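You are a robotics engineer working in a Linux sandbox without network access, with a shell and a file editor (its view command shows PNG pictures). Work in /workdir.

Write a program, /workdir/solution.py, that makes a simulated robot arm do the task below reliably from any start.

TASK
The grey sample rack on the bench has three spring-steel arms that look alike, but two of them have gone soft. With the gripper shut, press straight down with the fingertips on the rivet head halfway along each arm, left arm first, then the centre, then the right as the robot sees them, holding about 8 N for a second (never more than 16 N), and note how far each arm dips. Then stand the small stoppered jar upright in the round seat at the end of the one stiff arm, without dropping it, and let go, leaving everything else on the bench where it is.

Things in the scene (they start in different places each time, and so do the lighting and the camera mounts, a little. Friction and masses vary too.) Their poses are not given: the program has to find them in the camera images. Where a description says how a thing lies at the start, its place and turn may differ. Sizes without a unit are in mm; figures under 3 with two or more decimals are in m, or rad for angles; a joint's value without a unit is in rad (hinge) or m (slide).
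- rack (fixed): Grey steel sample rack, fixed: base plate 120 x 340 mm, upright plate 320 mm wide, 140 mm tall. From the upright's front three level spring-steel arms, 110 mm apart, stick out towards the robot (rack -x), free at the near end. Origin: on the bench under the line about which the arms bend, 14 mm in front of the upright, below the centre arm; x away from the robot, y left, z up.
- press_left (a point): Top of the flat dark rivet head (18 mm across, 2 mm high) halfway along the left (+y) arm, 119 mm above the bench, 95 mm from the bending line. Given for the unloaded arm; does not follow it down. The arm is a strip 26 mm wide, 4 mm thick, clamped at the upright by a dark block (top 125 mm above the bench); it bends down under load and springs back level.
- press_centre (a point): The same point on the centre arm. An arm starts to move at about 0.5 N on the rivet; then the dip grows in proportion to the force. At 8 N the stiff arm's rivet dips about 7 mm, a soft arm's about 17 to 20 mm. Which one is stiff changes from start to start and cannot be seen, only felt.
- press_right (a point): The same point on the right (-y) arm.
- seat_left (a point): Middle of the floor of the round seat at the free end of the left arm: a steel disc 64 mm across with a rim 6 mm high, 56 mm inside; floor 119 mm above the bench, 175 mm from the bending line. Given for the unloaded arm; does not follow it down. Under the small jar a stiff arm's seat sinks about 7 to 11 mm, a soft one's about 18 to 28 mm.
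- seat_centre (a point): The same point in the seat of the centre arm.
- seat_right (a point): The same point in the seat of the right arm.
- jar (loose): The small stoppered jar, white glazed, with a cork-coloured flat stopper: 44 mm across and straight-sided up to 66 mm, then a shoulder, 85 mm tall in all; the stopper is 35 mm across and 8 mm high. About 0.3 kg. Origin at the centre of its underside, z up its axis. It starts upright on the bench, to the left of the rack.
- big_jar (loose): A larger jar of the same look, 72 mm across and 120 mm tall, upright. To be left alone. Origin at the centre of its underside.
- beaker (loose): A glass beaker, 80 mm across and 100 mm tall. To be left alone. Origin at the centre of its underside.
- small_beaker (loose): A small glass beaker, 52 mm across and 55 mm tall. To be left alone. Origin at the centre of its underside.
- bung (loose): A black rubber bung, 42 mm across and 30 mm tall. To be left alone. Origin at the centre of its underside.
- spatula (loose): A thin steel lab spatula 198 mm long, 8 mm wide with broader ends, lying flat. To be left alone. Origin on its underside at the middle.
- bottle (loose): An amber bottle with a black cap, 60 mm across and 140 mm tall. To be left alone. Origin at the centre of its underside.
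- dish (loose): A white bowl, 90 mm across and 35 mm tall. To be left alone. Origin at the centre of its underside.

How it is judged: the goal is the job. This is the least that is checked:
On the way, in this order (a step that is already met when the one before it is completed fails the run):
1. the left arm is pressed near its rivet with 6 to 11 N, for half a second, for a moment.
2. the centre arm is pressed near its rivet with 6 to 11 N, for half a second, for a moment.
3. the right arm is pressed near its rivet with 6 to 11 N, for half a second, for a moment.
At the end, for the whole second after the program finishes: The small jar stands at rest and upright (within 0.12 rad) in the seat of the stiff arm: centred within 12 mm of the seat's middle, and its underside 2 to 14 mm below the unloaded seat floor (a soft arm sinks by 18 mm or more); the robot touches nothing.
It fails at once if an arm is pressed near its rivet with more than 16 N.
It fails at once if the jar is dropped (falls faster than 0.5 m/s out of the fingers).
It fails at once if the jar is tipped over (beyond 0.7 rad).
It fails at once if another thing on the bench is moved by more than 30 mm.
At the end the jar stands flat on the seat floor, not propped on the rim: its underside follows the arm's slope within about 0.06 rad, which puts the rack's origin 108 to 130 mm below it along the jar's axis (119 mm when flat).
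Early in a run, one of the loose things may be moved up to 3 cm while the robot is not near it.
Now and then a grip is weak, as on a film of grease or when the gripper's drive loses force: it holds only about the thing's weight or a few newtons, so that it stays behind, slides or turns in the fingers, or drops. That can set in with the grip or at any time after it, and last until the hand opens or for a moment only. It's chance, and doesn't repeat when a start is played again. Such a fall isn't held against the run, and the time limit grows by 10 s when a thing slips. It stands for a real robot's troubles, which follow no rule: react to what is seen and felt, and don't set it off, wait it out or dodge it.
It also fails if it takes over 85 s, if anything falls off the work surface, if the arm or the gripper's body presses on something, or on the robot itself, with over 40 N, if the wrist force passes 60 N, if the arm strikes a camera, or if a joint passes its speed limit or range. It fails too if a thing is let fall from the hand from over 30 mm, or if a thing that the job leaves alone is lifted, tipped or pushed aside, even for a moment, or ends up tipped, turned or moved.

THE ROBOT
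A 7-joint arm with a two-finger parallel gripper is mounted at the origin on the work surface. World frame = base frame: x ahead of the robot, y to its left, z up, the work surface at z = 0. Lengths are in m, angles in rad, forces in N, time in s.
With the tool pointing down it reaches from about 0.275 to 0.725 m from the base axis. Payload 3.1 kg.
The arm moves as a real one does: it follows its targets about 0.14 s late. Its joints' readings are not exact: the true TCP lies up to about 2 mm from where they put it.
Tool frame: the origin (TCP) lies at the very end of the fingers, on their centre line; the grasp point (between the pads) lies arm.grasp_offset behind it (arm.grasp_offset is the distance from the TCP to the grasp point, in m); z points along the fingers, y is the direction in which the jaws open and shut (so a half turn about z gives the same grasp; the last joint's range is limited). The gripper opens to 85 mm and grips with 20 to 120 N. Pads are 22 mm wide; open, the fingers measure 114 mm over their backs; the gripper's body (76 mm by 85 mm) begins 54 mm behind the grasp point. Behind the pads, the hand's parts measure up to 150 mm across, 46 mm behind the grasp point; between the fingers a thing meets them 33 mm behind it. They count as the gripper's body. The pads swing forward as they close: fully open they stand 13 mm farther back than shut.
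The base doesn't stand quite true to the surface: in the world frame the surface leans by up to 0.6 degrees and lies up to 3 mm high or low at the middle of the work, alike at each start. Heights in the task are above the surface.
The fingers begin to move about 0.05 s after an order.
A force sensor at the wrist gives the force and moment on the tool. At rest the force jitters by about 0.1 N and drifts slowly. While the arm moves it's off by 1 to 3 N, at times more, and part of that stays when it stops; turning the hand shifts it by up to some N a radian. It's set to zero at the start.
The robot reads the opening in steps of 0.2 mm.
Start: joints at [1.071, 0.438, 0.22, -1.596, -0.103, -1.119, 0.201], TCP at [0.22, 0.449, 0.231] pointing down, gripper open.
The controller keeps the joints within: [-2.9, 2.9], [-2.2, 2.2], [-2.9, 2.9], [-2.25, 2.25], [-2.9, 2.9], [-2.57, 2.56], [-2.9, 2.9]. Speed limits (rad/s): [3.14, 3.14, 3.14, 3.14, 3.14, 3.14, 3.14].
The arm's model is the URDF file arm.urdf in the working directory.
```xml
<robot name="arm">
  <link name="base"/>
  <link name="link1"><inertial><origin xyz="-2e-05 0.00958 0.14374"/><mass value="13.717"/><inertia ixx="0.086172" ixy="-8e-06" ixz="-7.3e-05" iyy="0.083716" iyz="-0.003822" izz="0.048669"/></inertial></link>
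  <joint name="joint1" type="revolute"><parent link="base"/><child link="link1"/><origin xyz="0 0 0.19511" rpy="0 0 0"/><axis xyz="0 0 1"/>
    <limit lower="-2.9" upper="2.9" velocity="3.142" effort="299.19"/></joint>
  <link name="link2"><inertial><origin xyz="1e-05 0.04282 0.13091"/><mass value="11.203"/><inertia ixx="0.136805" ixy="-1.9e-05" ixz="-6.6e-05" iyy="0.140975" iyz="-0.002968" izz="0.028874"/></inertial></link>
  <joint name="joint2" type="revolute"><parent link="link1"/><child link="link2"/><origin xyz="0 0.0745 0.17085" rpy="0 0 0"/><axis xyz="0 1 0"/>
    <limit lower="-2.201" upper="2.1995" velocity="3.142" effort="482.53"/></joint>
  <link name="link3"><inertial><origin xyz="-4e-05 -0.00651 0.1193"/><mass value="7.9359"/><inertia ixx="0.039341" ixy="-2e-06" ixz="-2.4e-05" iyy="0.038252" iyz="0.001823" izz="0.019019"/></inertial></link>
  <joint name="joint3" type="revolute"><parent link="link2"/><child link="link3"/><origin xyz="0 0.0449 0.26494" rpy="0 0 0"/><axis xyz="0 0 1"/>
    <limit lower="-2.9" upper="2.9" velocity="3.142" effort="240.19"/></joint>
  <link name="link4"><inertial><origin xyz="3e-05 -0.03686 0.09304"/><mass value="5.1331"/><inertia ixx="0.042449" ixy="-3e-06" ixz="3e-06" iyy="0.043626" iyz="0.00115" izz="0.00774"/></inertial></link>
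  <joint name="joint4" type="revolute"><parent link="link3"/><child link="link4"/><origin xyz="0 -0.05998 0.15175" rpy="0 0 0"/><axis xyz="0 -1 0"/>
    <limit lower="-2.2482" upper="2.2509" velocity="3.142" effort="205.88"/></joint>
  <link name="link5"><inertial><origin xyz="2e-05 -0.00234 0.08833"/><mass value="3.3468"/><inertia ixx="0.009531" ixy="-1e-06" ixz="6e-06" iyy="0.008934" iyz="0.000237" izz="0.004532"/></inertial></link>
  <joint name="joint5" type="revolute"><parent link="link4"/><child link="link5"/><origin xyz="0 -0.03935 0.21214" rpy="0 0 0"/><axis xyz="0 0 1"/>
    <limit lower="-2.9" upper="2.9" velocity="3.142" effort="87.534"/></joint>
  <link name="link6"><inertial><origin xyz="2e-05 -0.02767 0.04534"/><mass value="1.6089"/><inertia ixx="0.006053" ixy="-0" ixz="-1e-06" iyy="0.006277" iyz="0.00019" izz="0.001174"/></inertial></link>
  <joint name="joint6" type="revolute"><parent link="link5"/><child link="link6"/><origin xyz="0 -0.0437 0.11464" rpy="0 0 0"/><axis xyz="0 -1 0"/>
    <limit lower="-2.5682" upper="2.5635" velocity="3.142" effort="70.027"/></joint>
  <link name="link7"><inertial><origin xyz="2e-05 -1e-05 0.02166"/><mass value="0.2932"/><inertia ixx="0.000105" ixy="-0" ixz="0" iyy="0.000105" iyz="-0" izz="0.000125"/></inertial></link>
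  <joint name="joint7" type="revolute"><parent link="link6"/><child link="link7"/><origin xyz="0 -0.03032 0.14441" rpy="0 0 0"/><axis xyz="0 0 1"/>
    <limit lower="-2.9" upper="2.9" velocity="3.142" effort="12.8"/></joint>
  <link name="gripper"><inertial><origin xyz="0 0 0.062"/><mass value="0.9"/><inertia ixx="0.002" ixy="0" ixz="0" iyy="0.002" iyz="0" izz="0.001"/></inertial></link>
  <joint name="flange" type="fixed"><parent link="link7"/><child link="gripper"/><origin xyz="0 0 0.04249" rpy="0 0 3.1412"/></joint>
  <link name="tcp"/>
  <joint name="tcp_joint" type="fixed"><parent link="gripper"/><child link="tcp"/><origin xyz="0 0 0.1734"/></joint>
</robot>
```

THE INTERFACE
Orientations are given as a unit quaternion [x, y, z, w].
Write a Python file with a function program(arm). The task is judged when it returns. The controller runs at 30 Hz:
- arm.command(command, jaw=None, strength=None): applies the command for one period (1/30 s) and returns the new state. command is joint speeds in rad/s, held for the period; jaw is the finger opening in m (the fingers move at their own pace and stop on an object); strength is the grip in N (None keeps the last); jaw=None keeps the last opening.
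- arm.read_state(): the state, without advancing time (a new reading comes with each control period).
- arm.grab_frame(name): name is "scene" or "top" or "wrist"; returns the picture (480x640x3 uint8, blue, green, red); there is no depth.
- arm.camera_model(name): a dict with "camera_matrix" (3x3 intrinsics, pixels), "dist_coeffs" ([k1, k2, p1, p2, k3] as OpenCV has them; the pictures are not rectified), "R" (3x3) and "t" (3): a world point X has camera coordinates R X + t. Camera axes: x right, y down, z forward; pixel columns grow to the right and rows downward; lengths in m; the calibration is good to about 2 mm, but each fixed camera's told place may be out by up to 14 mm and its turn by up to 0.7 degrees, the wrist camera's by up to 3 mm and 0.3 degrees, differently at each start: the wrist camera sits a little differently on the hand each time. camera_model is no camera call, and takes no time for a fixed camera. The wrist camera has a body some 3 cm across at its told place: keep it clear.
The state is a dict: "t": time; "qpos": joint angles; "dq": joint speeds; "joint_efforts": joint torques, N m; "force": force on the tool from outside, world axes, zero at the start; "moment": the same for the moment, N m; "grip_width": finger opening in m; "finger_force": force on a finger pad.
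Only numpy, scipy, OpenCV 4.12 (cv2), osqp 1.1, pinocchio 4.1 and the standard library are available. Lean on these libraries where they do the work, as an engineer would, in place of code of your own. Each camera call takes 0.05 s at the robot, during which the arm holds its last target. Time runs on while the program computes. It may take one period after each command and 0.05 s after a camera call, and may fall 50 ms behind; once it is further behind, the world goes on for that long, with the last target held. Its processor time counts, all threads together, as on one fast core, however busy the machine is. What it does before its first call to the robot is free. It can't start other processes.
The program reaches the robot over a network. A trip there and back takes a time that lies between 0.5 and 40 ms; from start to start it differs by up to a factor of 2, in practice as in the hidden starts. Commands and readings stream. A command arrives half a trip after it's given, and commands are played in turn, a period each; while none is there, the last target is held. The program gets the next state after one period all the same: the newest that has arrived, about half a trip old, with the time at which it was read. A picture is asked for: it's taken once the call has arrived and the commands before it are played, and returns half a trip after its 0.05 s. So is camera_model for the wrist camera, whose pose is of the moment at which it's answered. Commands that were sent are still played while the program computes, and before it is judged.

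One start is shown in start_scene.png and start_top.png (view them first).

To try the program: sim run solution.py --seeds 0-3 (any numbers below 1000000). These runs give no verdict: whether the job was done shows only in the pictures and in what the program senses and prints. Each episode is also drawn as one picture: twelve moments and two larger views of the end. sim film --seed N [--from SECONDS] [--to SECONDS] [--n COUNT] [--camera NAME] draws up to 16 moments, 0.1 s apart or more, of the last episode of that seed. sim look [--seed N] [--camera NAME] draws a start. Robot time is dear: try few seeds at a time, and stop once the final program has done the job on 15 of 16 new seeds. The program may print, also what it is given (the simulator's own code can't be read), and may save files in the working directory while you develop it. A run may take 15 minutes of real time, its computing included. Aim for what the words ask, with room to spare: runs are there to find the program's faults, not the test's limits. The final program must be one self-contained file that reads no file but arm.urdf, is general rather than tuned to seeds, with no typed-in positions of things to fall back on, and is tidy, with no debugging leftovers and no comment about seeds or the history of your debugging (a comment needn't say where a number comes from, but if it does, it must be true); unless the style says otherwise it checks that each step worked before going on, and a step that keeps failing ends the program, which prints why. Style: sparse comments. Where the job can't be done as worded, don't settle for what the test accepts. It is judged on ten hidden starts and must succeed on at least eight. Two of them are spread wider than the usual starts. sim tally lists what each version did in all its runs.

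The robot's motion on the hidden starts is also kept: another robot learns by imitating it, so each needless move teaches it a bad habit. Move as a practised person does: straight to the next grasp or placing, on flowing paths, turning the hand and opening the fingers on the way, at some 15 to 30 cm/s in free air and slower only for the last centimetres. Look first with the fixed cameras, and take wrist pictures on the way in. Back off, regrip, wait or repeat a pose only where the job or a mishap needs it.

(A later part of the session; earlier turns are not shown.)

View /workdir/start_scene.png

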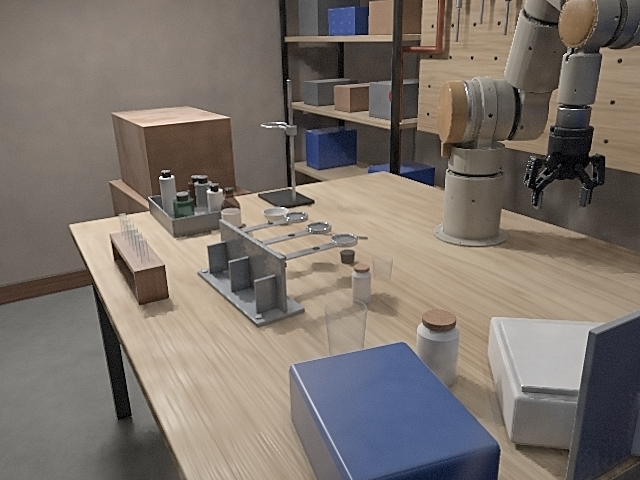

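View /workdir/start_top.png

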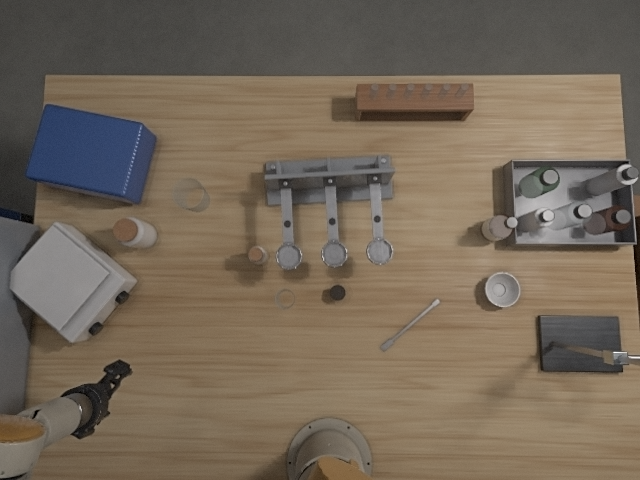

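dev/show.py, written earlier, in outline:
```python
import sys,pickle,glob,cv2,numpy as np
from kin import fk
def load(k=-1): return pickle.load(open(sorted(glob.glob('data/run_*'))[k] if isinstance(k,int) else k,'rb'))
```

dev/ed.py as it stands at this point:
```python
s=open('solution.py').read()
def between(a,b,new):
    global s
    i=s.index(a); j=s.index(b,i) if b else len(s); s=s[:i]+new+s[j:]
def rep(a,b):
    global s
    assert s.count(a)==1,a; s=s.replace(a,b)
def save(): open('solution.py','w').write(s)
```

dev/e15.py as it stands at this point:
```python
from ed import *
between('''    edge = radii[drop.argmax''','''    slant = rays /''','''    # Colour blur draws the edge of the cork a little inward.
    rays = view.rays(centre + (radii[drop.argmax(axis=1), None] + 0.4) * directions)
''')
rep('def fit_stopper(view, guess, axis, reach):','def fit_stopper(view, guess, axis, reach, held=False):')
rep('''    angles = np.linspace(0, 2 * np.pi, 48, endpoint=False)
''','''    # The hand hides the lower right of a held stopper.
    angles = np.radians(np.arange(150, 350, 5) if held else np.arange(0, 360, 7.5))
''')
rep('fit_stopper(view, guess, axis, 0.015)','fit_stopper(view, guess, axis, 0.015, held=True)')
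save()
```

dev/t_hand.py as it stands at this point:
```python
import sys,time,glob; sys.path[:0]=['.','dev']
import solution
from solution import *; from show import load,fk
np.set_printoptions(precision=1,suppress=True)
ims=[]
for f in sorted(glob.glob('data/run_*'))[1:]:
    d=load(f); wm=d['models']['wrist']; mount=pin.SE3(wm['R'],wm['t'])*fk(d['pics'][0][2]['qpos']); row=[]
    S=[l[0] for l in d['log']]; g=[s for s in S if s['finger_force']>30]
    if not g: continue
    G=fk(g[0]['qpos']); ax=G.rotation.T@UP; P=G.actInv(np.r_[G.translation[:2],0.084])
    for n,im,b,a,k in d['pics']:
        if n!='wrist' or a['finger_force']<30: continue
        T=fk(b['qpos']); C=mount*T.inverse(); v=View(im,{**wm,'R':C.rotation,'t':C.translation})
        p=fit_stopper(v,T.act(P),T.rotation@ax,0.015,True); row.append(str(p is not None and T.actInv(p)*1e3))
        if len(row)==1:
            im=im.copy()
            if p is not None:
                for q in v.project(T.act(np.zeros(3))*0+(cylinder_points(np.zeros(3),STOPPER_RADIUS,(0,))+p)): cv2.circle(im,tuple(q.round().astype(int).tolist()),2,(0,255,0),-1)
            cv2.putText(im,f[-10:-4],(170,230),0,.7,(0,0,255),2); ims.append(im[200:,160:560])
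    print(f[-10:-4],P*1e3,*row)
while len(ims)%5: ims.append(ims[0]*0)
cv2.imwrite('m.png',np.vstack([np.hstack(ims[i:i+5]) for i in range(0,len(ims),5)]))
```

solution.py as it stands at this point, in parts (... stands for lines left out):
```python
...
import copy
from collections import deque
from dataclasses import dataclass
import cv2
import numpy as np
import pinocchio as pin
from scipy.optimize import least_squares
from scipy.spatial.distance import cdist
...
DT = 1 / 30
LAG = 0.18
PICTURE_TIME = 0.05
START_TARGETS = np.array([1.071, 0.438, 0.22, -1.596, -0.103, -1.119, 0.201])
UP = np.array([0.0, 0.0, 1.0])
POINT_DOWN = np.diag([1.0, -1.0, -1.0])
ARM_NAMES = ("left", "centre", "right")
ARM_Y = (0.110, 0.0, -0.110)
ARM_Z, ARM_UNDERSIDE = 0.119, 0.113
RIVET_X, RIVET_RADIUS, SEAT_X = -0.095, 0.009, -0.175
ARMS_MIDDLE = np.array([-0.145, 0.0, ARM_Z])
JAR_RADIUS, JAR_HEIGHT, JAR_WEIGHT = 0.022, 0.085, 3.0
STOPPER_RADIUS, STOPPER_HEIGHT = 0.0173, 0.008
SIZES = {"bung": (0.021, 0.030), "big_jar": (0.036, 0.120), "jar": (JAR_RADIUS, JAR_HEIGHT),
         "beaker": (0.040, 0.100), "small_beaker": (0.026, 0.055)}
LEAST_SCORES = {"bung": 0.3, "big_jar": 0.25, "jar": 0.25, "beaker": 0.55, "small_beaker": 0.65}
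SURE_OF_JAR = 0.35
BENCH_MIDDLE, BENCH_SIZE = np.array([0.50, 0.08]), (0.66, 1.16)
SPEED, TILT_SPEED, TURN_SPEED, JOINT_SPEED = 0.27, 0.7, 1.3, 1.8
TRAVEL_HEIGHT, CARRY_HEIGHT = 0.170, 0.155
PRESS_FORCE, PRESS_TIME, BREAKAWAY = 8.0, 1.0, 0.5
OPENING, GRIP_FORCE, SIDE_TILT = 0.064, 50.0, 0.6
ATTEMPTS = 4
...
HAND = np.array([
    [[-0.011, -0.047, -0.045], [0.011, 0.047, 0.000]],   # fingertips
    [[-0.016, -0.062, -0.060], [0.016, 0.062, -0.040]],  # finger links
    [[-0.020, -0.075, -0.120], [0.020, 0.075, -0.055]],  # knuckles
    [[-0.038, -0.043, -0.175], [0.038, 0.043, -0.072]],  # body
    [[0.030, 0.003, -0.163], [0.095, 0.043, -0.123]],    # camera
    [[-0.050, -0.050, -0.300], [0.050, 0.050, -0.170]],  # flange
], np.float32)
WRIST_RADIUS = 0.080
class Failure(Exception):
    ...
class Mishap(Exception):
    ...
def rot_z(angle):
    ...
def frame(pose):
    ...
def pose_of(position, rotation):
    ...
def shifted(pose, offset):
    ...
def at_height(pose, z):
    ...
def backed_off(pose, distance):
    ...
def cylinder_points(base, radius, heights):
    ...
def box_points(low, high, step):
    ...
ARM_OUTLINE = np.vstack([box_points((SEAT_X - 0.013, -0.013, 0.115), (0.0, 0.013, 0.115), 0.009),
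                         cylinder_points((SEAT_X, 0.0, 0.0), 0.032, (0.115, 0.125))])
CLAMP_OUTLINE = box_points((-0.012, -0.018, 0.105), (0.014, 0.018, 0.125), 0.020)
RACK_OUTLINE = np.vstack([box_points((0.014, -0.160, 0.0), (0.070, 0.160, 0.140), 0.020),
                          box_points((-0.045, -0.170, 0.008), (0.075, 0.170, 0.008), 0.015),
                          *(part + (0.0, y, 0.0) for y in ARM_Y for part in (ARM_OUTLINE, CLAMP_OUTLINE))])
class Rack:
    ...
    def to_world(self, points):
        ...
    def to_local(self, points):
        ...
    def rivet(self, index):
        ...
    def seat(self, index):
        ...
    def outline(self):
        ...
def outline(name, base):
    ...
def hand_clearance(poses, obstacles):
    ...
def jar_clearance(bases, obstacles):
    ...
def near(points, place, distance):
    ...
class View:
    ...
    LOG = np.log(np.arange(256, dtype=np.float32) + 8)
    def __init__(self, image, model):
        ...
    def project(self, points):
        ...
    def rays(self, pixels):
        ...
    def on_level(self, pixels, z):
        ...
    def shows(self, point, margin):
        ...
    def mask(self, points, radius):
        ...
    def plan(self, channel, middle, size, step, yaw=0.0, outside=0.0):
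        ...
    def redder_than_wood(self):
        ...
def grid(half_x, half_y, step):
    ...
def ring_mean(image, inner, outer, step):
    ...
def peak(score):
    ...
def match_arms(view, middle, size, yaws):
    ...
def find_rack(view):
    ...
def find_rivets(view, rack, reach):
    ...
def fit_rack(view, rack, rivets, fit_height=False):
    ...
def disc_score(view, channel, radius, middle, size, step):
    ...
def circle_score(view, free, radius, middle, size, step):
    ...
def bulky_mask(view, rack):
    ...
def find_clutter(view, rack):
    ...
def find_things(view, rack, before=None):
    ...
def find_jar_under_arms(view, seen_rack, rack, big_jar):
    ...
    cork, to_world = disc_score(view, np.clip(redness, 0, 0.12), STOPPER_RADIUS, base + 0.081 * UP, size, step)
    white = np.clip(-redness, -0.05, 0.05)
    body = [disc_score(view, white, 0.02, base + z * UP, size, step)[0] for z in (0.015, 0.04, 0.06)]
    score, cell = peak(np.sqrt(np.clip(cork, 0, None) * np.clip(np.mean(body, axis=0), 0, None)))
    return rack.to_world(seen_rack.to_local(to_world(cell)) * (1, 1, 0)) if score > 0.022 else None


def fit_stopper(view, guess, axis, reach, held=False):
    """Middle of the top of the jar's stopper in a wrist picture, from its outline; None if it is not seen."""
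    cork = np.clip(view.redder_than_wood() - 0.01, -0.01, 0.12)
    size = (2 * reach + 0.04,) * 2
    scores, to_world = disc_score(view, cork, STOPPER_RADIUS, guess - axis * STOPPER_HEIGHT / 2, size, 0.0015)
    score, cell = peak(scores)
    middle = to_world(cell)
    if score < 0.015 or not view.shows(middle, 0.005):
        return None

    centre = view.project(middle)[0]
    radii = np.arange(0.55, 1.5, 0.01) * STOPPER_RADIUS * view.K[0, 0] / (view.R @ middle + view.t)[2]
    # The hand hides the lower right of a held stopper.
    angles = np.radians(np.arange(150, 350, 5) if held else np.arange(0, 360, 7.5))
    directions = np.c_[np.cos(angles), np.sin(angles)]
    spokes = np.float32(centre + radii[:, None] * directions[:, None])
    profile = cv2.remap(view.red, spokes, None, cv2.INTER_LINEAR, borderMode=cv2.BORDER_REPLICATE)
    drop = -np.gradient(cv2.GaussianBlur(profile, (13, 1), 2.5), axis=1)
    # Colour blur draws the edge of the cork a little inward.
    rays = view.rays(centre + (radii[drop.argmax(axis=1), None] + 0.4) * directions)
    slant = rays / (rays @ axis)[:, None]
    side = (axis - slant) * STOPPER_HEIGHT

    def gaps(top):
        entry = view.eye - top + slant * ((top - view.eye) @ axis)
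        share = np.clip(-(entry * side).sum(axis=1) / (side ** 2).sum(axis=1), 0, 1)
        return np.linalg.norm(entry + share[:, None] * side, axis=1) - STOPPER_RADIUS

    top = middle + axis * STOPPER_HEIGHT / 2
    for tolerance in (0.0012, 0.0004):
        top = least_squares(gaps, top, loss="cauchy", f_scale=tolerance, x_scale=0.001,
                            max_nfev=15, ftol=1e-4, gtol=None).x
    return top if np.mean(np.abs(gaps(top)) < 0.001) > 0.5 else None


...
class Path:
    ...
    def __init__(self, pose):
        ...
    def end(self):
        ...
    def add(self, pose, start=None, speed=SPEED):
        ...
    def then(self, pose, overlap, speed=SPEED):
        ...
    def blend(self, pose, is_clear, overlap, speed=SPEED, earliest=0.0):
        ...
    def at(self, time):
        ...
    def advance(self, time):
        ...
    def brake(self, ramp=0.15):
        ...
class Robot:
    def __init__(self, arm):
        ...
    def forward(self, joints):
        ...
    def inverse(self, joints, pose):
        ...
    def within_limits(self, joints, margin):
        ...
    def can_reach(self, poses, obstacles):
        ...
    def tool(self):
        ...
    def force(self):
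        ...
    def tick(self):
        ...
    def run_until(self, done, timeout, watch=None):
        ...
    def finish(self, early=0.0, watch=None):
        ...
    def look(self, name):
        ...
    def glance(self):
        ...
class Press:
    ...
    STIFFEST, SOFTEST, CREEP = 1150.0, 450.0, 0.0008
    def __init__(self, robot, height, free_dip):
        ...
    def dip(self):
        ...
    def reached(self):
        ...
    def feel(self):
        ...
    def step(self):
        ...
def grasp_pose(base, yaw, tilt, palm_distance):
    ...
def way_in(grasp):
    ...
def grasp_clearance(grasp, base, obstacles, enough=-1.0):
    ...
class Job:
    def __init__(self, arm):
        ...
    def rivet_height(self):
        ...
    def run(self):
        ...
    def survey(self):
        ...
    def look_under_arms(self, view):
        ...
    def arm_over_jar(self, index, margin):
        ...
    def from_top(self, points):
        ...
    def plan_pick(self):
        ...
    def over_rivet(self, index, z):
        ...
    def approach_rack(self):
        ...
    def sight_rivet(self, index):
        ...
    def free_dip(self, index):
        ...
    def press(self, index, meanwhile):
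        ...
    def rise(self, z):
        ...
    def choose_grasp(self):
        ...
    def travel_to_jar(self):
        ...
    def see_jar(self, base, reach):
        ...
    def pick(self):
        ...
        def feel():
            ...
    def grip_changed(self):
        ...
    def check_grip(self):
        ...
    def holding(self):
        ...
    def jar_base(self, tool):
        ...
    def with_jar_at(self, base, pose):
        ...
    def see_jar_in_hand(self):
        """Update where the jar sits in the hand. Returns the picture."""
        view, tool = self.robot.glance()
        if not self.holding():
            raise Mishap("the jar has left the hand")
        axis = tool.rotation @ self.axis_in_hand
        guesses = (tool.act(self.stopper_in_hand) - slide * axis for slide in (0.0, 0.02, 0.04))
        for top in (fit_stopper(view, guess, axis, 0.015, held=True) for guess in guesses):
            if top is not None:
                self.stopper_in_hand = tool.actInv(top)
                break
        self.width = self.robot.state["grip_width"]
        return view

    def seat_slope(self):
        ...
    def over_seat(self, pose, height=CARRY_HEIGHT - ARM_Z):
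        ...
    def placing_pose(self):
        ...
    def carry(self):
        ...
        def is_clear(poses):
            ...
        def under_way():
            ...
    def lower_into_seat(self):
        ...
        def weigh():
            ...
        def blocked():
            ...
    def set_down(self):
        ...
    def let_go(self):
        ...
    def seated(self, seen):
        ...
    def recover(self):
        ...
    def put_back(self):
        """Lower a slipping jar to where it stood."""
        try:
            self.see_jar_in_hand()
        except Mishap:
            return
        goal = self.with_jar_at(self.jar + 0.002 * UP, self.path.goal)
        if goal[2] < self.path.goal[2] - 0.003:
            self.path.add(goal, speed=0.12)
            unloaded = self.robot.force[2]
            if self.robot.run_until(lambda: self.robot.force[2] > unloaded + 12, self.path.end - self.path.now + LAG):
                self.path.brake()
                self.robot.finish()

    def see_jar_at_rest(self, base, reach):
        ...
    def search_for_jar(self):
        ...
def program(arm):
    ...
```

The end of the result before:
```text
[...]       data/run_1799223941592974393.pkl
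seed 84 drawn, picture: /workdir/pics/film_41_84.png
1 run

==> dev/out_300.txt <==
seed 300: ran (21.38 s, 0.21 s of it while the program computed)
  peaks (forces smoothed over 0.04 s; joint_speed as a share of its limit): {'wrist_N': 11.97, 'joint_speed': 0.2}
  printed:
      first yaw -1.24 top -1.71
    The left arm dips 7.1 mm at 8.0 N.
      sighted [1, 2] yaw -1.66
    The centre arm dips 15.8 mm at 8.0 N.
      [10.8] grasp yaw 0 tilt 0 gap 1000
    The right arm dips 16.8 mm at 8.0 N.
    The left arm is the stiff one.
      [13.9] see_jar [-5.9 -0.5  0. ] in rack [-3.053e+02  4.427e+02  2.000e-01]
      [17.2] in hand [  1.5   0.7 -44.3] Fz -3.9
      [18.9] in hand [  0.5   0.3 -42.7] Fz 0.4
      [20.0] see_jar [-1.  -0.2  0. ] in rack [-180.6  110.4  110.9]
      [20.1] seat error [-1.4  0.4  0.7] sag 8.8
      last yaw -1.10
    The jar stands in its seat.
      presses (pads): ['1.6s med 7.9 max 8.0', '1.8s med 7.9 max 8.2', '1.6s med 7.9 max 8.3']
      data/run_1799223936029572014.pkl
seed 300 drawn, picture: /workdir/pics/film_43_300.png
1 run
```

```bash
cd /workdir && (cat solution.py dev/rec.py dev/inject.py; echo "_AT,_FOR,_JAW=0.1,0.7,0.046") > dev/inj_a.py; (cat solution.py dev/rec.py dev/inject.py; echo "_AT,_FOR,_JAW=1.4,0.5,0.046") > dev/inj_b.py
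sim run dev/inj_a.py --seeds 207 > dev/out_a.txt 2>&1 & sim run dev/inj_b.py --seeds 300 > dev/out_b.txt 2>&1; wait; cat dev/out_a.txt dev/out_b.txt
```

```text
seed 207: ran (25.53 s, 0.19 s of it while the program computed)
  peaks (forces smoothed over 0.04 s; joint_speed as a share of its limit): {'wrist_N': 22.12, 'joint_speed': 0.21}
  printed:
      first yaw 1.50 top 1.30
    The left arm dips 7.1 mm at 8.0 N.
      sighted [1, 2] yaw 1.12
    The centre arm dips 17.4 mm at 8.0 N.
      [10.5] grasp yaw 0 tilt 0 gap 36
    The right arm dips 15.5 mm at 8.0 N.
    The left arm is the stiff one.
      [13.3] see_jar [ 0.4 -3.7  0. ] in rack [-240.4  352.6    0. ]
    At 14.7 s the grip went weak.
      [14.9] in hand [  2.5  -3.2 -39.3] Fz 0.8
      [15.8] see_jar False in rack False
      [16.0] see_jar [0.6 1.8 0. ] in rack [-239.8  354.4    0. ]
      [16.1] see_jar False in rack False
      [16.3] see_jar False in rack False
      [17.6] see_jar [0.6 2.2 0. ] in rack [-239.8  354.8    0. ]
      [17.7] see_jar [0.6 2.2 0. ] in rack [-239.8  354.8    0. ]
      [17.8] seat error [ -65.3  243.5 -110. ] sag 8.8
      [17.8] grasp yaw 0 tilt 0 gap 34
      [17.9] see_jar [0. 0. 0.] in rack [-239.8  354.8    0. ]
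      [21.3] in hand [  0.7  -2.5 -43.5] Fz -2.5
      [23.1] in hand [  0.8  -2.4 -43.9] Fz 0.9
      [24.2] see_jar [-0.6  0.5  0. ] in rack [-179.5  110.4  112.9]
      [24.2] seat error [-0.2  0.4  2.8] sag 8.8
      last yaw 1.46
    The jar stands in its seat.
      presses (pads): ['1.6s med 8.0 max 8.0', '1.7s med 7.9 max 8.1', '1.6s med 7.9 max 8.1']
      data/run_1799224045389205144.pkl
seed 207 drawn, picture: /workdir/pics/film_45_207.png
1 run
seed 300: ran (23.27 s, 0.28 s of it while the program computed)
  peaks (forces smoothed over 0.04 s; joint_speed as a share of its limit): {'wrist_N': 12.4, 'joint_speed': 0.2}
  printed:
      first yaw -1.23 top -1.71
    The left arm dips 7.1 mm at 8.0 N.
      sighted [1, 2] yaw -1.67
    The centre arm dips 15.9 mm at 8.0 N.
      [10.8] grasp yaw 0 tilt 0 gap 1000
    The right arm dips 16.9 mm at 8.0 N.
    The left arm is the stiff one.
      [13.9] see_jar [-5.8 -0.8  0. ] in rack [-3.053e+02  4.427e+02  2.000e-01]
      [16.9] in hand [  58.4   29.3 -151. ] Fz 0.1
    At 16.9 s the jar slid in the fingers; carrying on with it.
    At 17.4 s the jar has left the hand.
      [19.0] see_jar False in rack False
      [19.2] see_jar False in rack False
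      [19.4] see_jar False in rack False
      [19.6] see_jar False in rack False
    Stopped: the jar is not seen standing anywhere.
      presses (pads): ['1.7s med 7.9 max 8.0', '1.8s med 7.9 max 8.2', '1.7s med 8.0 max 8.3']
      data/run_1799224040509265443.pkl
seed 300 drawn, picture: /workdir/pics/film_44_300.png
1 run
```

```bash
cd /workdir && python dev/show.py data/run_1799224045389205144.pkl && cp m.png ma.png && cp plot.png pa.png && python dev/show.py data/run_1799224040509265443.pkl
```

View /workdir/ma.png

View /workdir/m.png

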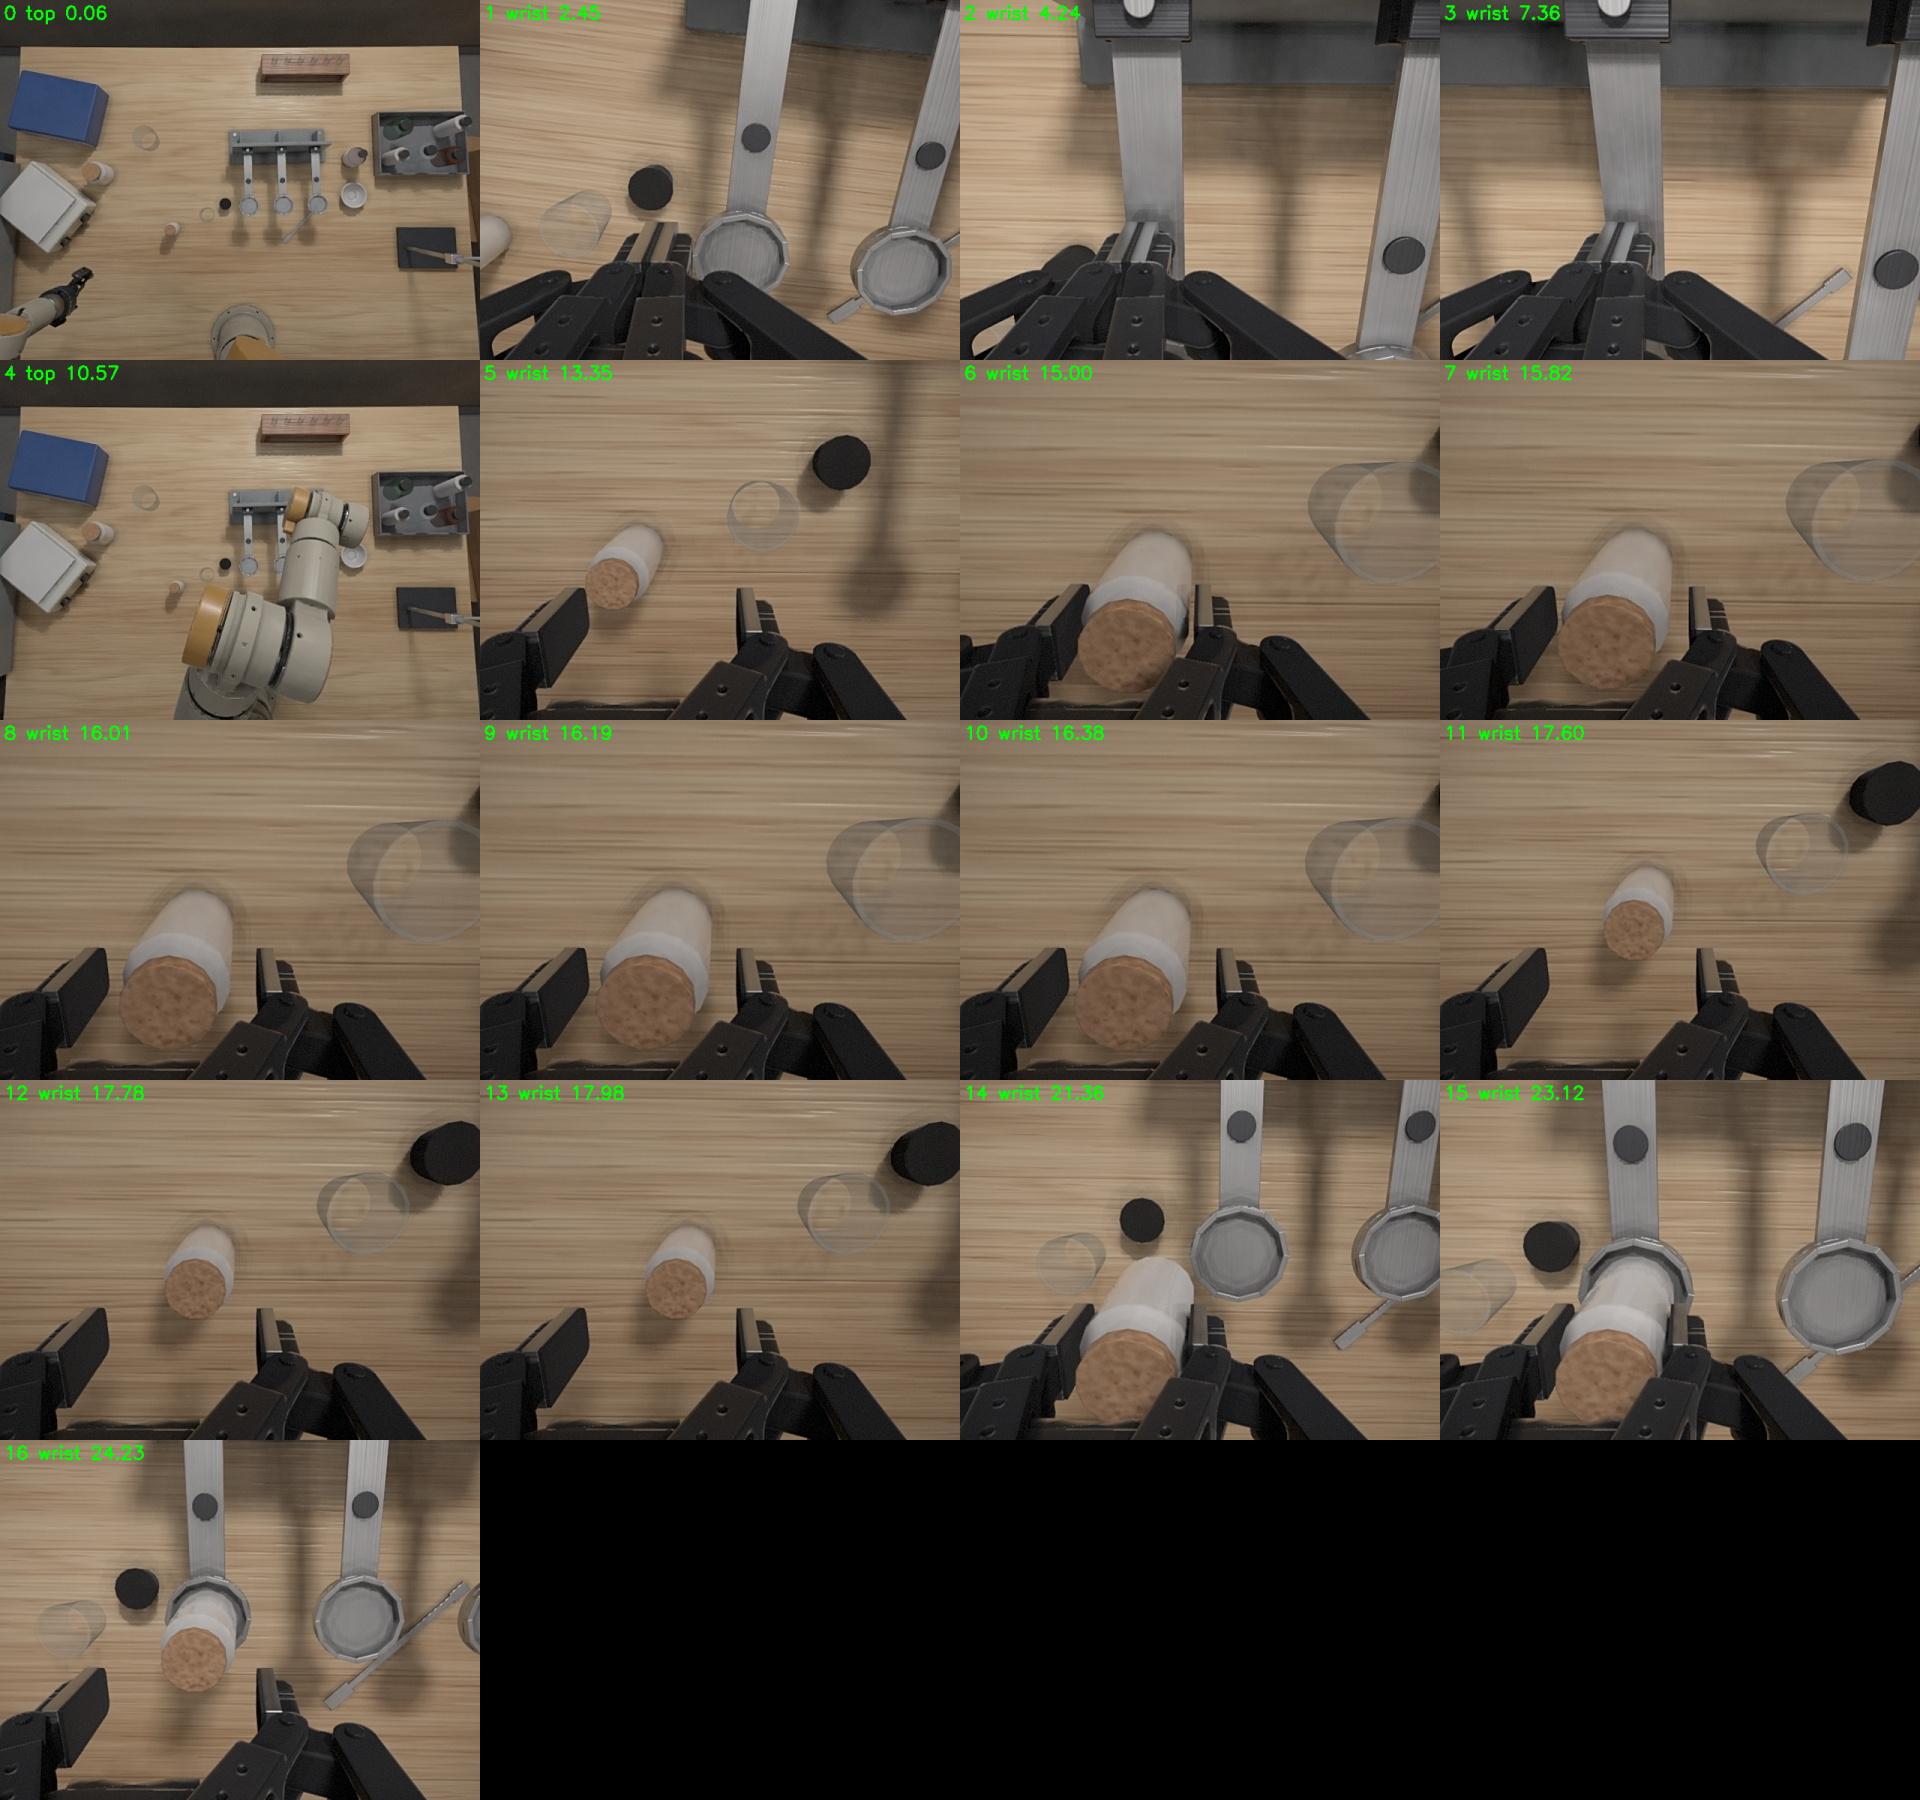

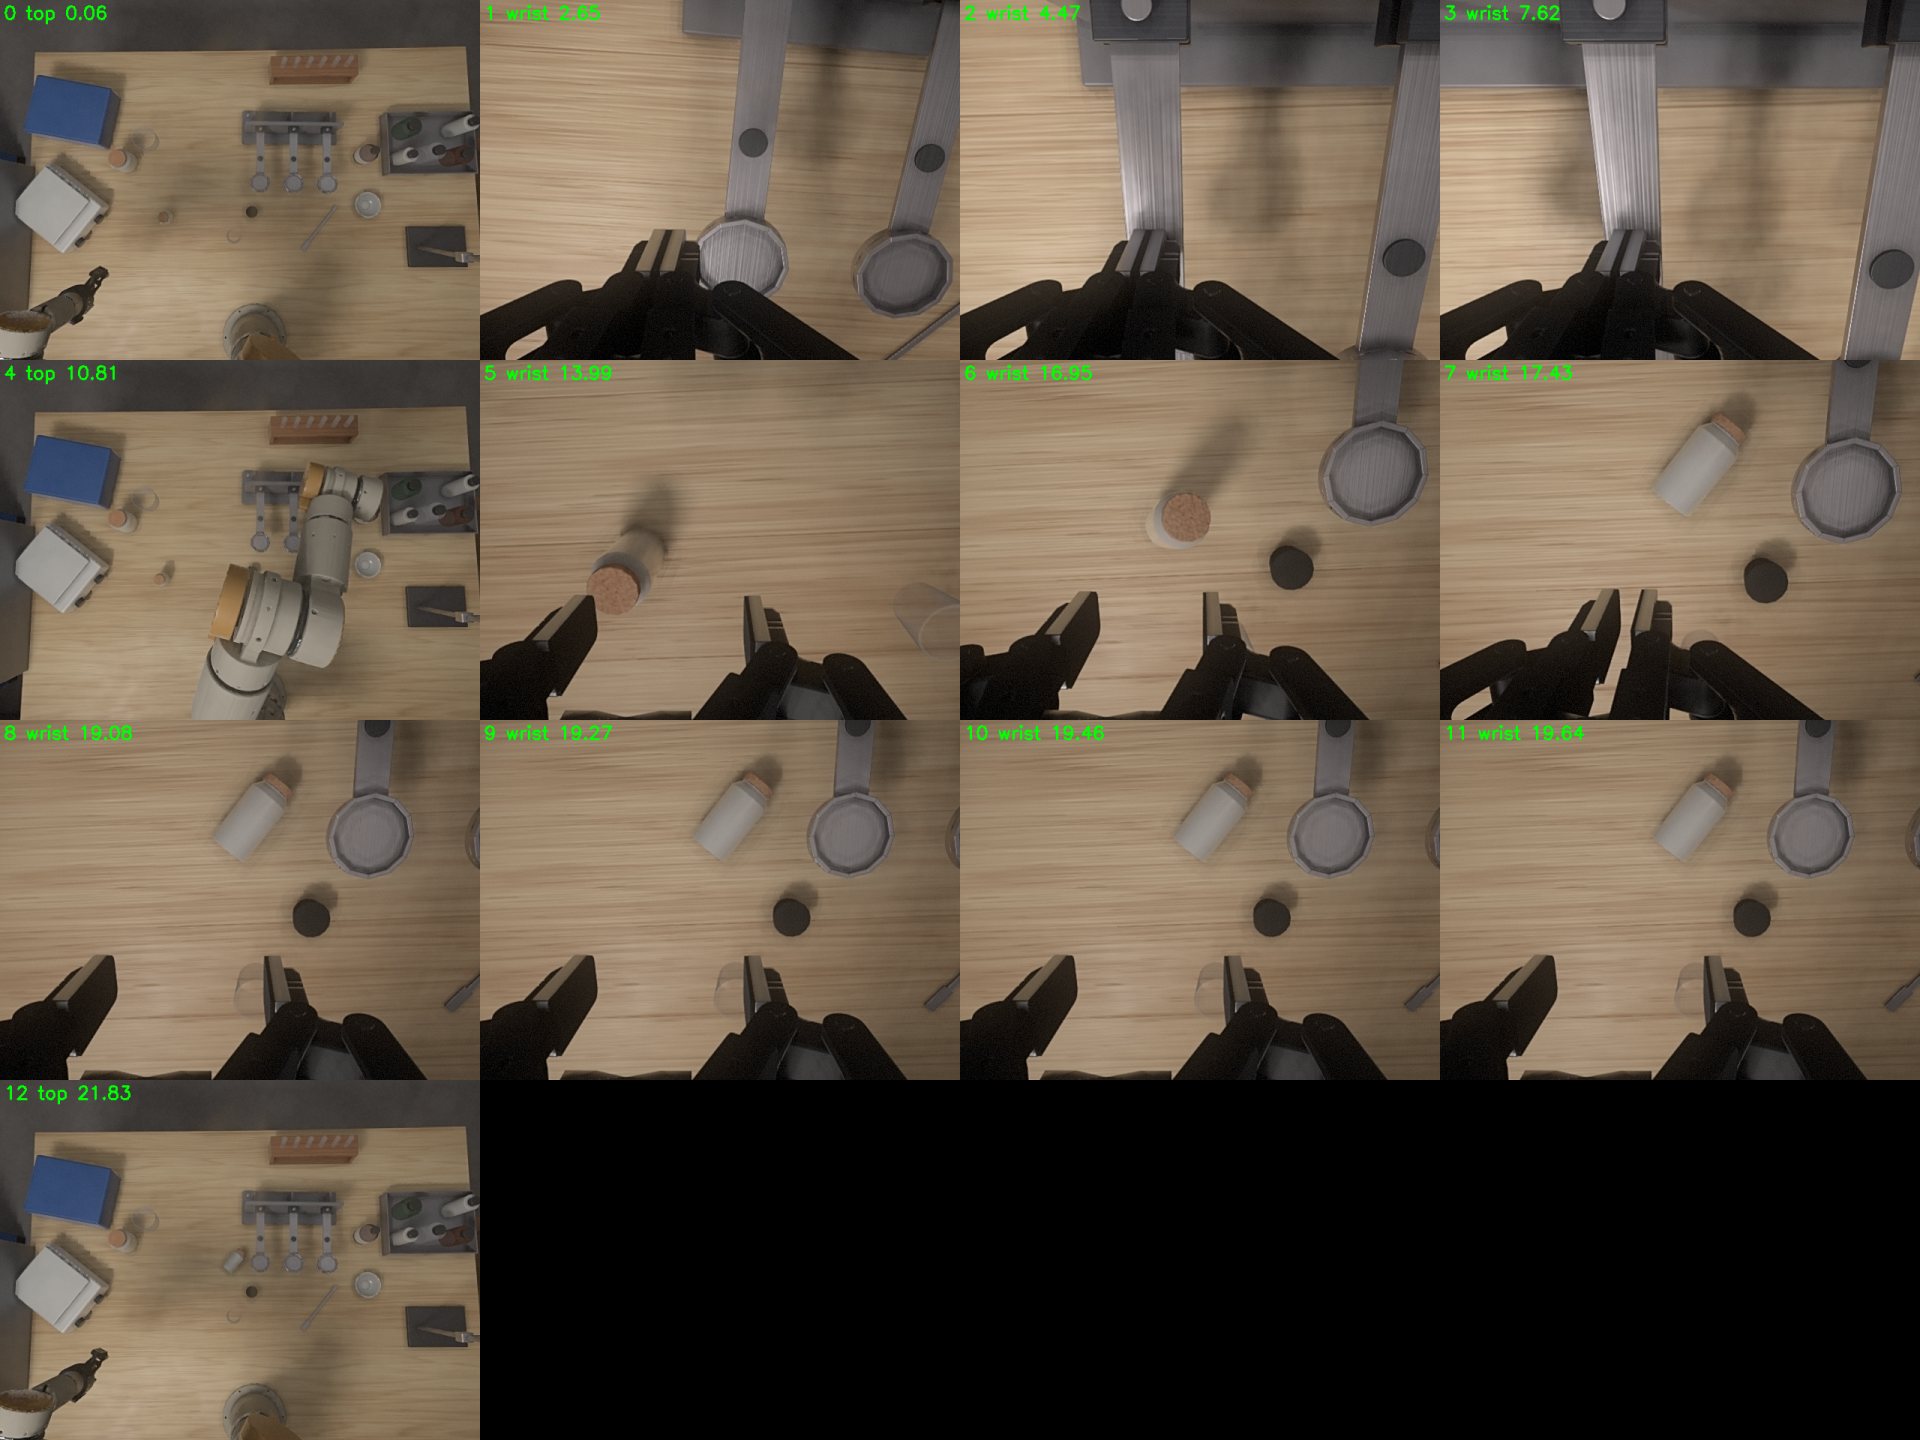

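```bash
cd /workdir && cat > dev/t_close.py <<'E'
import sys,time,glob; sys.path[:0]=['.','dev']
import solution
from solution import *; from show import load,fk
np.set_printoptions(precision=1,suppress=True)
ims=[]
orig=View.rays
def spy(s,p): s.last=np.array(p); return orig(s,p)
View.rays=spy
ls=solution.least_squares
def spy2(f,x,**k):
    r=ls(f,x,**k); print('    ',r.x*1e3,np.mean(np.abs(f(r.x))<0.001),r.nfev); return r
solution.least_squares=spy2
d=load('data/run_1799224045389205144.pkl'); wm=d['models']['wrist']; mount=pin.SE3(wm['R'],wm['t'])*fk(d['pics'][0][2]['qpos'])
for i in (7,8,9,11):
    n,im,b,a,k=d['pics'][i]
    T=fk(b['qpos']); C=mount*T.inverse(); v=View(im,{**wm,'R':C.rotation,'t':C.translation}); v.last=[]
    p=fit_stopper(v,np.r_[T.translation[:2],0.085],UP,0.03); print(i,p is not None and p*1e3)
    im=cv2.resize(im[230:,120:340],None,fx=2,fy=2); r=cv2.resize(cv2.cvtColor(np.uint8(np.clip(v.red*500,0,255))[230:,120:340],cv2.COLOR_GRAY2BGR),None,fx=2,fy=2)
    for q in v.last: cv2.circle(im,tuple(((q-(120,230))*2).round().astype(int).tolist()),2,(0,255,0),-1)
    ims+=[im,r]
cv2.imwrite('m.png',np.vstack([np.hstack(ims[i:i+4]) for i in range(0,len(ims),4)]))
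E
python dev/t_close.py
```

View /workdir/m.png

```text
     [385.3 227.3  95.6] 0.5416666666666666 13
     [385.3 227.5  95.4] 0.5 5
7 False
     [383.6 227.6  92.3] 0.5208333333333334 10
     [380.6 228.7  85.7] 0.5833333333333334 8
8 [380.6 228.7  85.7]
     [385.2 227.5  95.2] 0.4375 13
     [385.3 227.9  94.7] 0.4375 4
9 False
     [380.7 229.1  86.3] 0.8958333333333334 4
     [380.7 229.1  86.2] 0.8958333333333334 3
11 [380.7 229.1  86.2]
```

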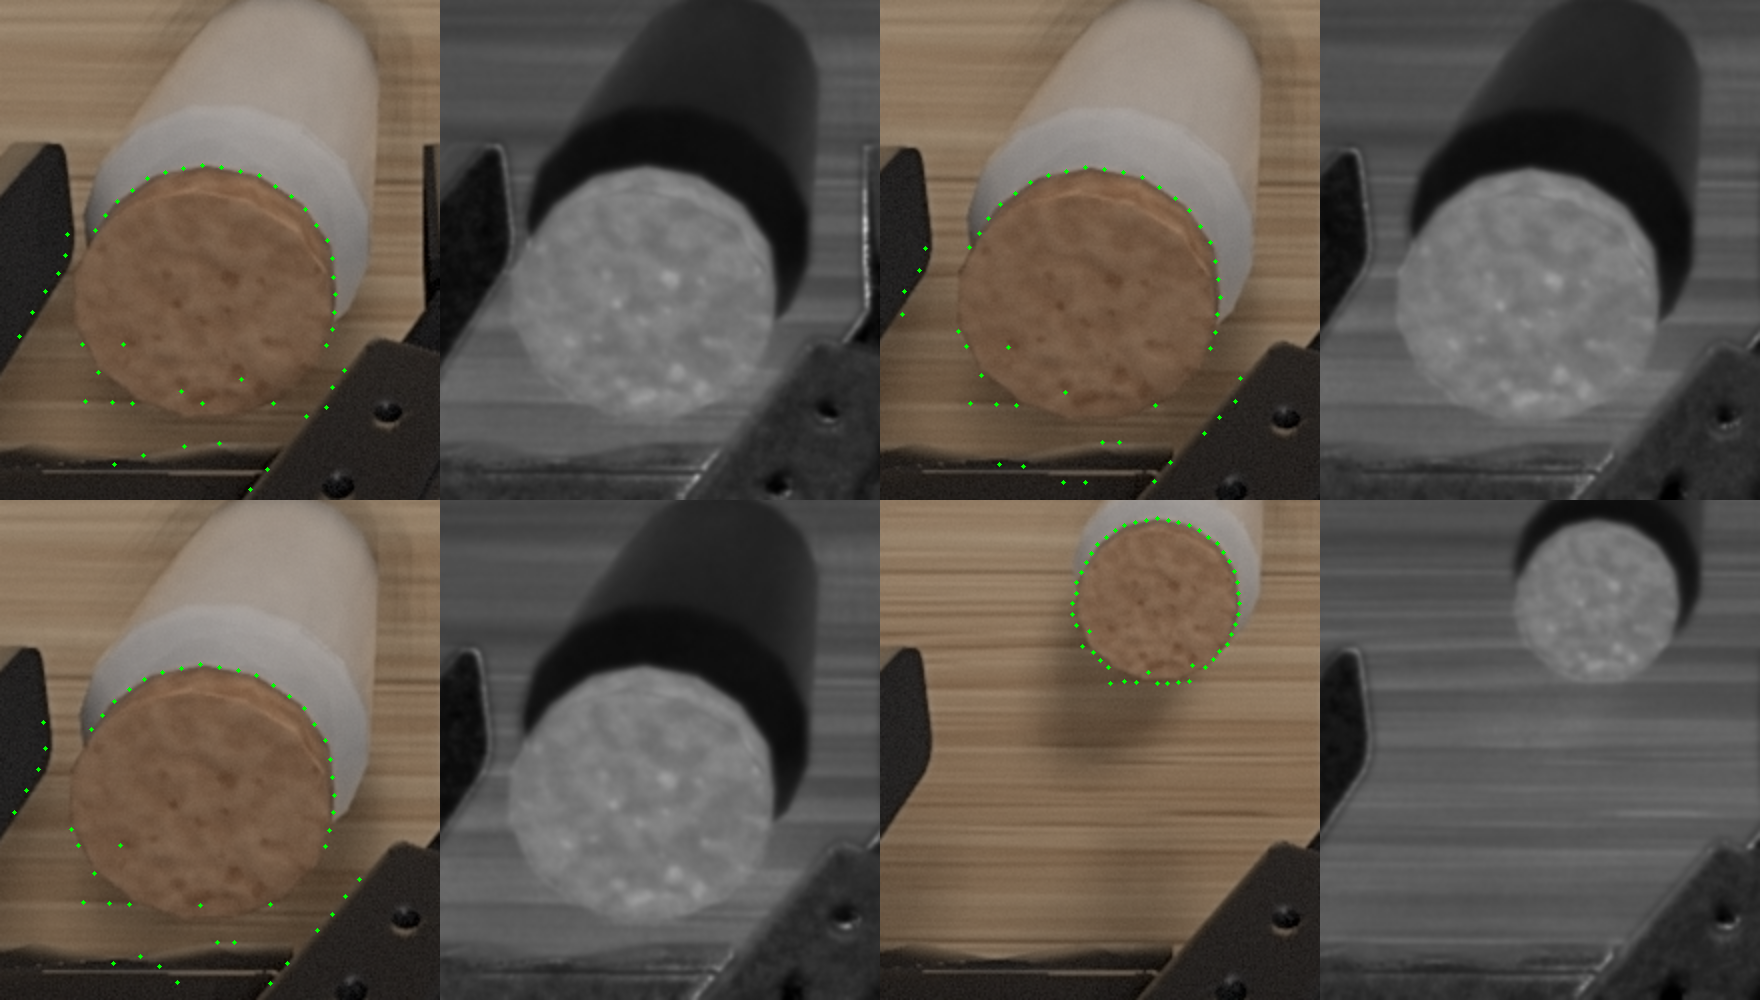

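```bash
cd /workdir && cat > dev/e18.py <<'E'
from ed import *
rep('def fit_stopper(view, guess, axis, reach, held=False):','def fit_stopper(view, guess, axis, reach):')
rep('fit_stopper(view, guess, axis, 0.015, held=True)','fit_stopper(view, guess, axis, 0.015)')
between('''    centre = view.project(middle)[0]''','''    directions = np.c_''','''    centre, depth = view.project(middle)[0], (view.R @ middle + view.t)[2]
    radii = np.arange(0.55, 1.5, 0.01) * STOPPER_RADIUS * view.K[0, 0] / depth
    # The hand hides the lower right of a stopper that is between the fingers.
    angles = np.radians(np.arange(150, 350, 5) if depth < 0.15 else np.arange(0, 360, 7.5))
''')
rep('''    return top if np.mean(np.abs(gaps(top)) < 0.001) > 0.5 else None''','''    return top if np.mean(np.abs(gaps(top)) < 0.001) > 0.5 and np.linalg.norm(top - middle) < 0.03 else None''')
rep('self.jar + 0.002 * UP','self.jar + 0.004 * UP')
save()
E
PYTHONPATH=dev python dev/e18.py; python dev/t_close.py; sed -i 's/0.015,True)/0.015)/' dev/t_hand.py; python dev/t_hand.py
cat > dev/t_pre.py <<'E'
import sys,time,glob; sys.path[:0]=['.','dev']
import solution
from solution import *; from show import load,fk
np.set_printoptions(precision=1,suppress=True)
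ls=solution.least_squares; last=[]
def spy2(f,x,**k):
    r=ls(f,x,**k); last[:]=[np.mean(np.abs(f(r.x))<0.001)]; return r
solution.least_squares=spy2
for f in sorted(glob.glob('data/run_*'))[1:]:
    d=load(f); wm=d['models']['wrist']; mount=pin.SE3(wm['R'],wm['t'])*fk(d['pics'][0][2]['qpos']); row=[]
    S=[l[0] for l in d['log']]; g=[s for s in S if s['finger_force']>30]
    if not g: continue
    pre=[p for p in d['pics'] if p[0]=='wrist' and p[3]['t']<g[0]['t']][-1]
    for p,G,z in ((pre,fk(g[0]['qpos']),0.084),(d['pics'][-1],fk(g[-1]['qpos']),0.194)):
        n,im,b,a,k=p; sh=np.clip(1-0.05/(a['t']-b['t']),0,1); T=fk((1-sh)*b['qpos']+sh*a['qpos']); C=mount*T.inverse(); v=View(im,{**wm,'R':C.rotation,'t':C.translation})
        P=fit_stopper(v,np.r_[G.act(-0.018*UP)[:2],z],UP,0.03)
        row.append('None' if P is None else 'depth %.0f z %.1f inl %.2f'%((v.R@P+v.t)[2]*1e3,P[2]*1e3,last[0]))
    print(f[-10:-4],*row,sep=' | ')
E
python dev/t_pre.py
```

```text
     [380.7 229.   85.5] 0.775 11
     [380.1 229.   84.5] 0.775 6
7 [380.1 229.   84.5]
     [380.3 228.9  84.8] 0.85 11
     [380.1 229.   84.4] 0.85 4
8 [380.1 229.   84.4]
     [380.3 229.   84.6] 0.825 7
     [380.  229.1  84.1] 0.825 4
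9 [380.  229.1  84.1]
     [380.7 229.1  86.3] 0.8958333333333334 4
     [380.7 229.1  86.2] 0.8958333333333334 3
11 [380.7 229.1  86.2]
862588 [  0.2  -0.  -41.6] [  2.5  -2.7 -42.1] [  2.1  -2.9 -41.4]
843930 [  0.2  -0.  -42.6] [  3.6  -0.4 -44.4] [  4.   -0.3 -45.3]
504305 [  0.1   0.  -40.7] [  0.6  -0.6 -41.2] [  0.9  -0.4 -42.1]
252390 [-12.5   0.  -29.6] [-10.6   0.1 -33.2] [-10.6   0.1 -33.4]
791449 [  0.1  -0.1 -41. ] [  1.9   0.2 -43.6] [  1.7   0.2 -43.2]
412281 [  0.2  -0.  -39.5]
224506 [ 52.1  -0.  -24.3] [ 48.9  -1.1 -32.6] [ 48.9  -1.  -32.9]
923781 [ 31.8  -0.  -31.8] [ 28.1  -1.5 -35.8] [ 28.2  -1.4 -36.1]
428855 [ 48.4  -0.  -34. ] [ 44.1  -1.1 -42. ] [ 44.   -1.1 -42. ]
405561 [ 17.1   0.  -29.6] [ 14.1  -0.4 -36.4] [ 14.   -0.5 -36.2]
717786 [ -9.6  -0.1 -35.7] [ -6.5  -2.  -36.4] [ -6.2  -1.8 -37.2]
442192 [  0.1  -0.1 -39.1] [  1.8  -1.1 -41.4] [  1.6  -1.2 -41.3]
150591 [ 48.8  -0.  -34.2] [ 43.5  -2.9 -43.8] [ 43.5  -2.4 -44.1]
538201 [  0.1  -0.  -40. ] [  2.1  -1.2 -44.4] [  1.5  -1.2 -43.6]
771174 [-16.7   0.1 -29. ] [-13.4  -1.4 -32.7] [-13.7  -1.6 -32.1]
167641 [ 49.   -0.  -34.3] [ 43.3  -2.9 -44.3] [ 43.4  -2.3 -45. ]
644434 [ 48.7  -0.  -34.1] [ 44.6  -1.6 -40.4] [ 44.6  -1.6 -40.4]
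134313 [  0.2  -0.  -40.1] [ -0.3  -1.5 -40.5] [ -0.7  -1.6 -39.9]
392631 [  0.2  -0.  -40.9] [  0.9  -2.3 -41.9] [  1.5  -2.  -43.3]
114284 [  0.1  -0.1 -41. ] [  3.1  -1.6 -42.8] [  2.9  -1.6 -42.5]
022159 [  0.1   0.  -40.6] [  1.   -1.1 -43.2] [  1.1  -1.  -43.5]
129109 [  0.1  -0.  -41. ] [  2.   -2.2 -44.9] [  2.1  -2.1 -45.4]
381054 [  0.1  -0.  -40.1] [  1.4  -1.2 -40.4] [  1.7  -1.  -41.3]
196216 [  0.2  -0.  -40.4] [  0.   -2.5 -42.9] [  0.1  -2.5 -43. ]
501551 [  0.2  -0.  -40.4] [ -0.4  -2.7 -42.1] [  0.2  -2.4 -43.5]
572014 [  0.2  -0.1 -40.3] [  1.4   0.6 -44.1] [  0.8   0.5 -43.2]
840906 [-13.4   0.1 -31.7] [-11.7  -0.5 -28.2] [-11.2  -0.4 -29.2]
974393 [ 32.8  -0.  -32.8] [ 22.3  -0.8 -32.9] [ 22.3  -0.8 -32.7]
265443 [  0.2  -0.1 -40.4]
205144 [  0.2  -0.  -40.4] [  0.8  -2.4 -43.6] [  0.9  -2.4 -44. ]
862588 | depth 243 z 82.5 inl 1.00 | depth 189 z 191.1 inl 0.92
843930 | depth 252 z 80.0 inl 1.00 | depth 185 z 190.8 inl 0.98
504305 | depth 220 z 82.0 inl 1.00 | depth 183 z 191.8 inl 0.98
252390 | depth 219 z 87.4 inl 0.98 | depth 198 z 191.3 inl 1.00
791449 | depth 231 z 84.0 inl 0.92 | depth 188 z 191.0 inl 1.00
412281 | depth 221 z 84.2 inl 0.94 | None
224506 | depth 230 z 83.6 inl 0.67 | depth 181 z 192.5 inl 0.85
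923781 | depth 202 z 84.4 inl 1.00 | depth 179 z 194.2 inl 0.96
428855 | depth 202 z 84.0 inl 0.81 | depth 170 z 194.4 inl 1.00
405561 | depth 219 z 88.4 inl 0.90 | depth 186 z 195.6 inl 1.00
717786 | depth 224 z 84.1 inl 1.00 | depth 188 z 194.5 inl 1.00
442192 | depth 227 z 84.4 inl 0.90 | depth 186 z 192.1 inl 0.96
150591 | depth 202 z 82.0 inl 0.81 | depth 162 z 200.5 inl 0.94
538201 | depth 226 z 85.2 inl 0.94 | depth 183 z 194.1 inl 0.94
771174 | depth 221 z 85.1 inl 0.96 | depth 197 z 192.9 inl 0.98
167641 | depth 202 z 81.5 inl 0.85 | depth 162 z 200.4 inl 0.94
644434 | depth 199 z 83.5 inl 1.00 | depth 169 z 194.4 inl 1.00
134313 | depth 225 z 80.5 inl 1.00 | depth 188 z 190.7 inl 1.00
392631 | depth 237 z 81.1 inl 0.85 | depth 189 z 188.0 inl 1.00
114284 | depth 240 z 76.1 inl 0.75 | depth 186 z 189.0 inl 0.88
022159 | depth 226 z 84.4 inl 1.00 | depth 185 z 191.9 inl 1.00
129109 | depth 235 z 83.6 inl 0.92 | depth 183 z 192.1 inl 1.00
381054 | depth 233 z 74.3 inl 0.85 | depth 186 z 191.7 inl 1.00
196216 | depth 228 z 87.9 inl 0.83 | depth 187 z 195.2 inl 0.90
501551 | depth 227 z 88.7 inl 0.83 | depth 184 z 195.0 inl 0.92
572014 | depth 235 z 83.5 inl 0.83 | depth 184 z 193.4 inl 0.96
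840906 | depth 231 z 78.0 inl 1.00 | depth 202 z 187.0 inl 1.00
974393 | depth 201 z 83.7 inl 1.00 | depth 186 z 193.6 inl 1.00
265443 | depth 232 z 83.6 inl 0.92 | None
205144 | depth 228 z 88.4 inl 0.79 | depth 184 z 194.7 inl 0.92
```

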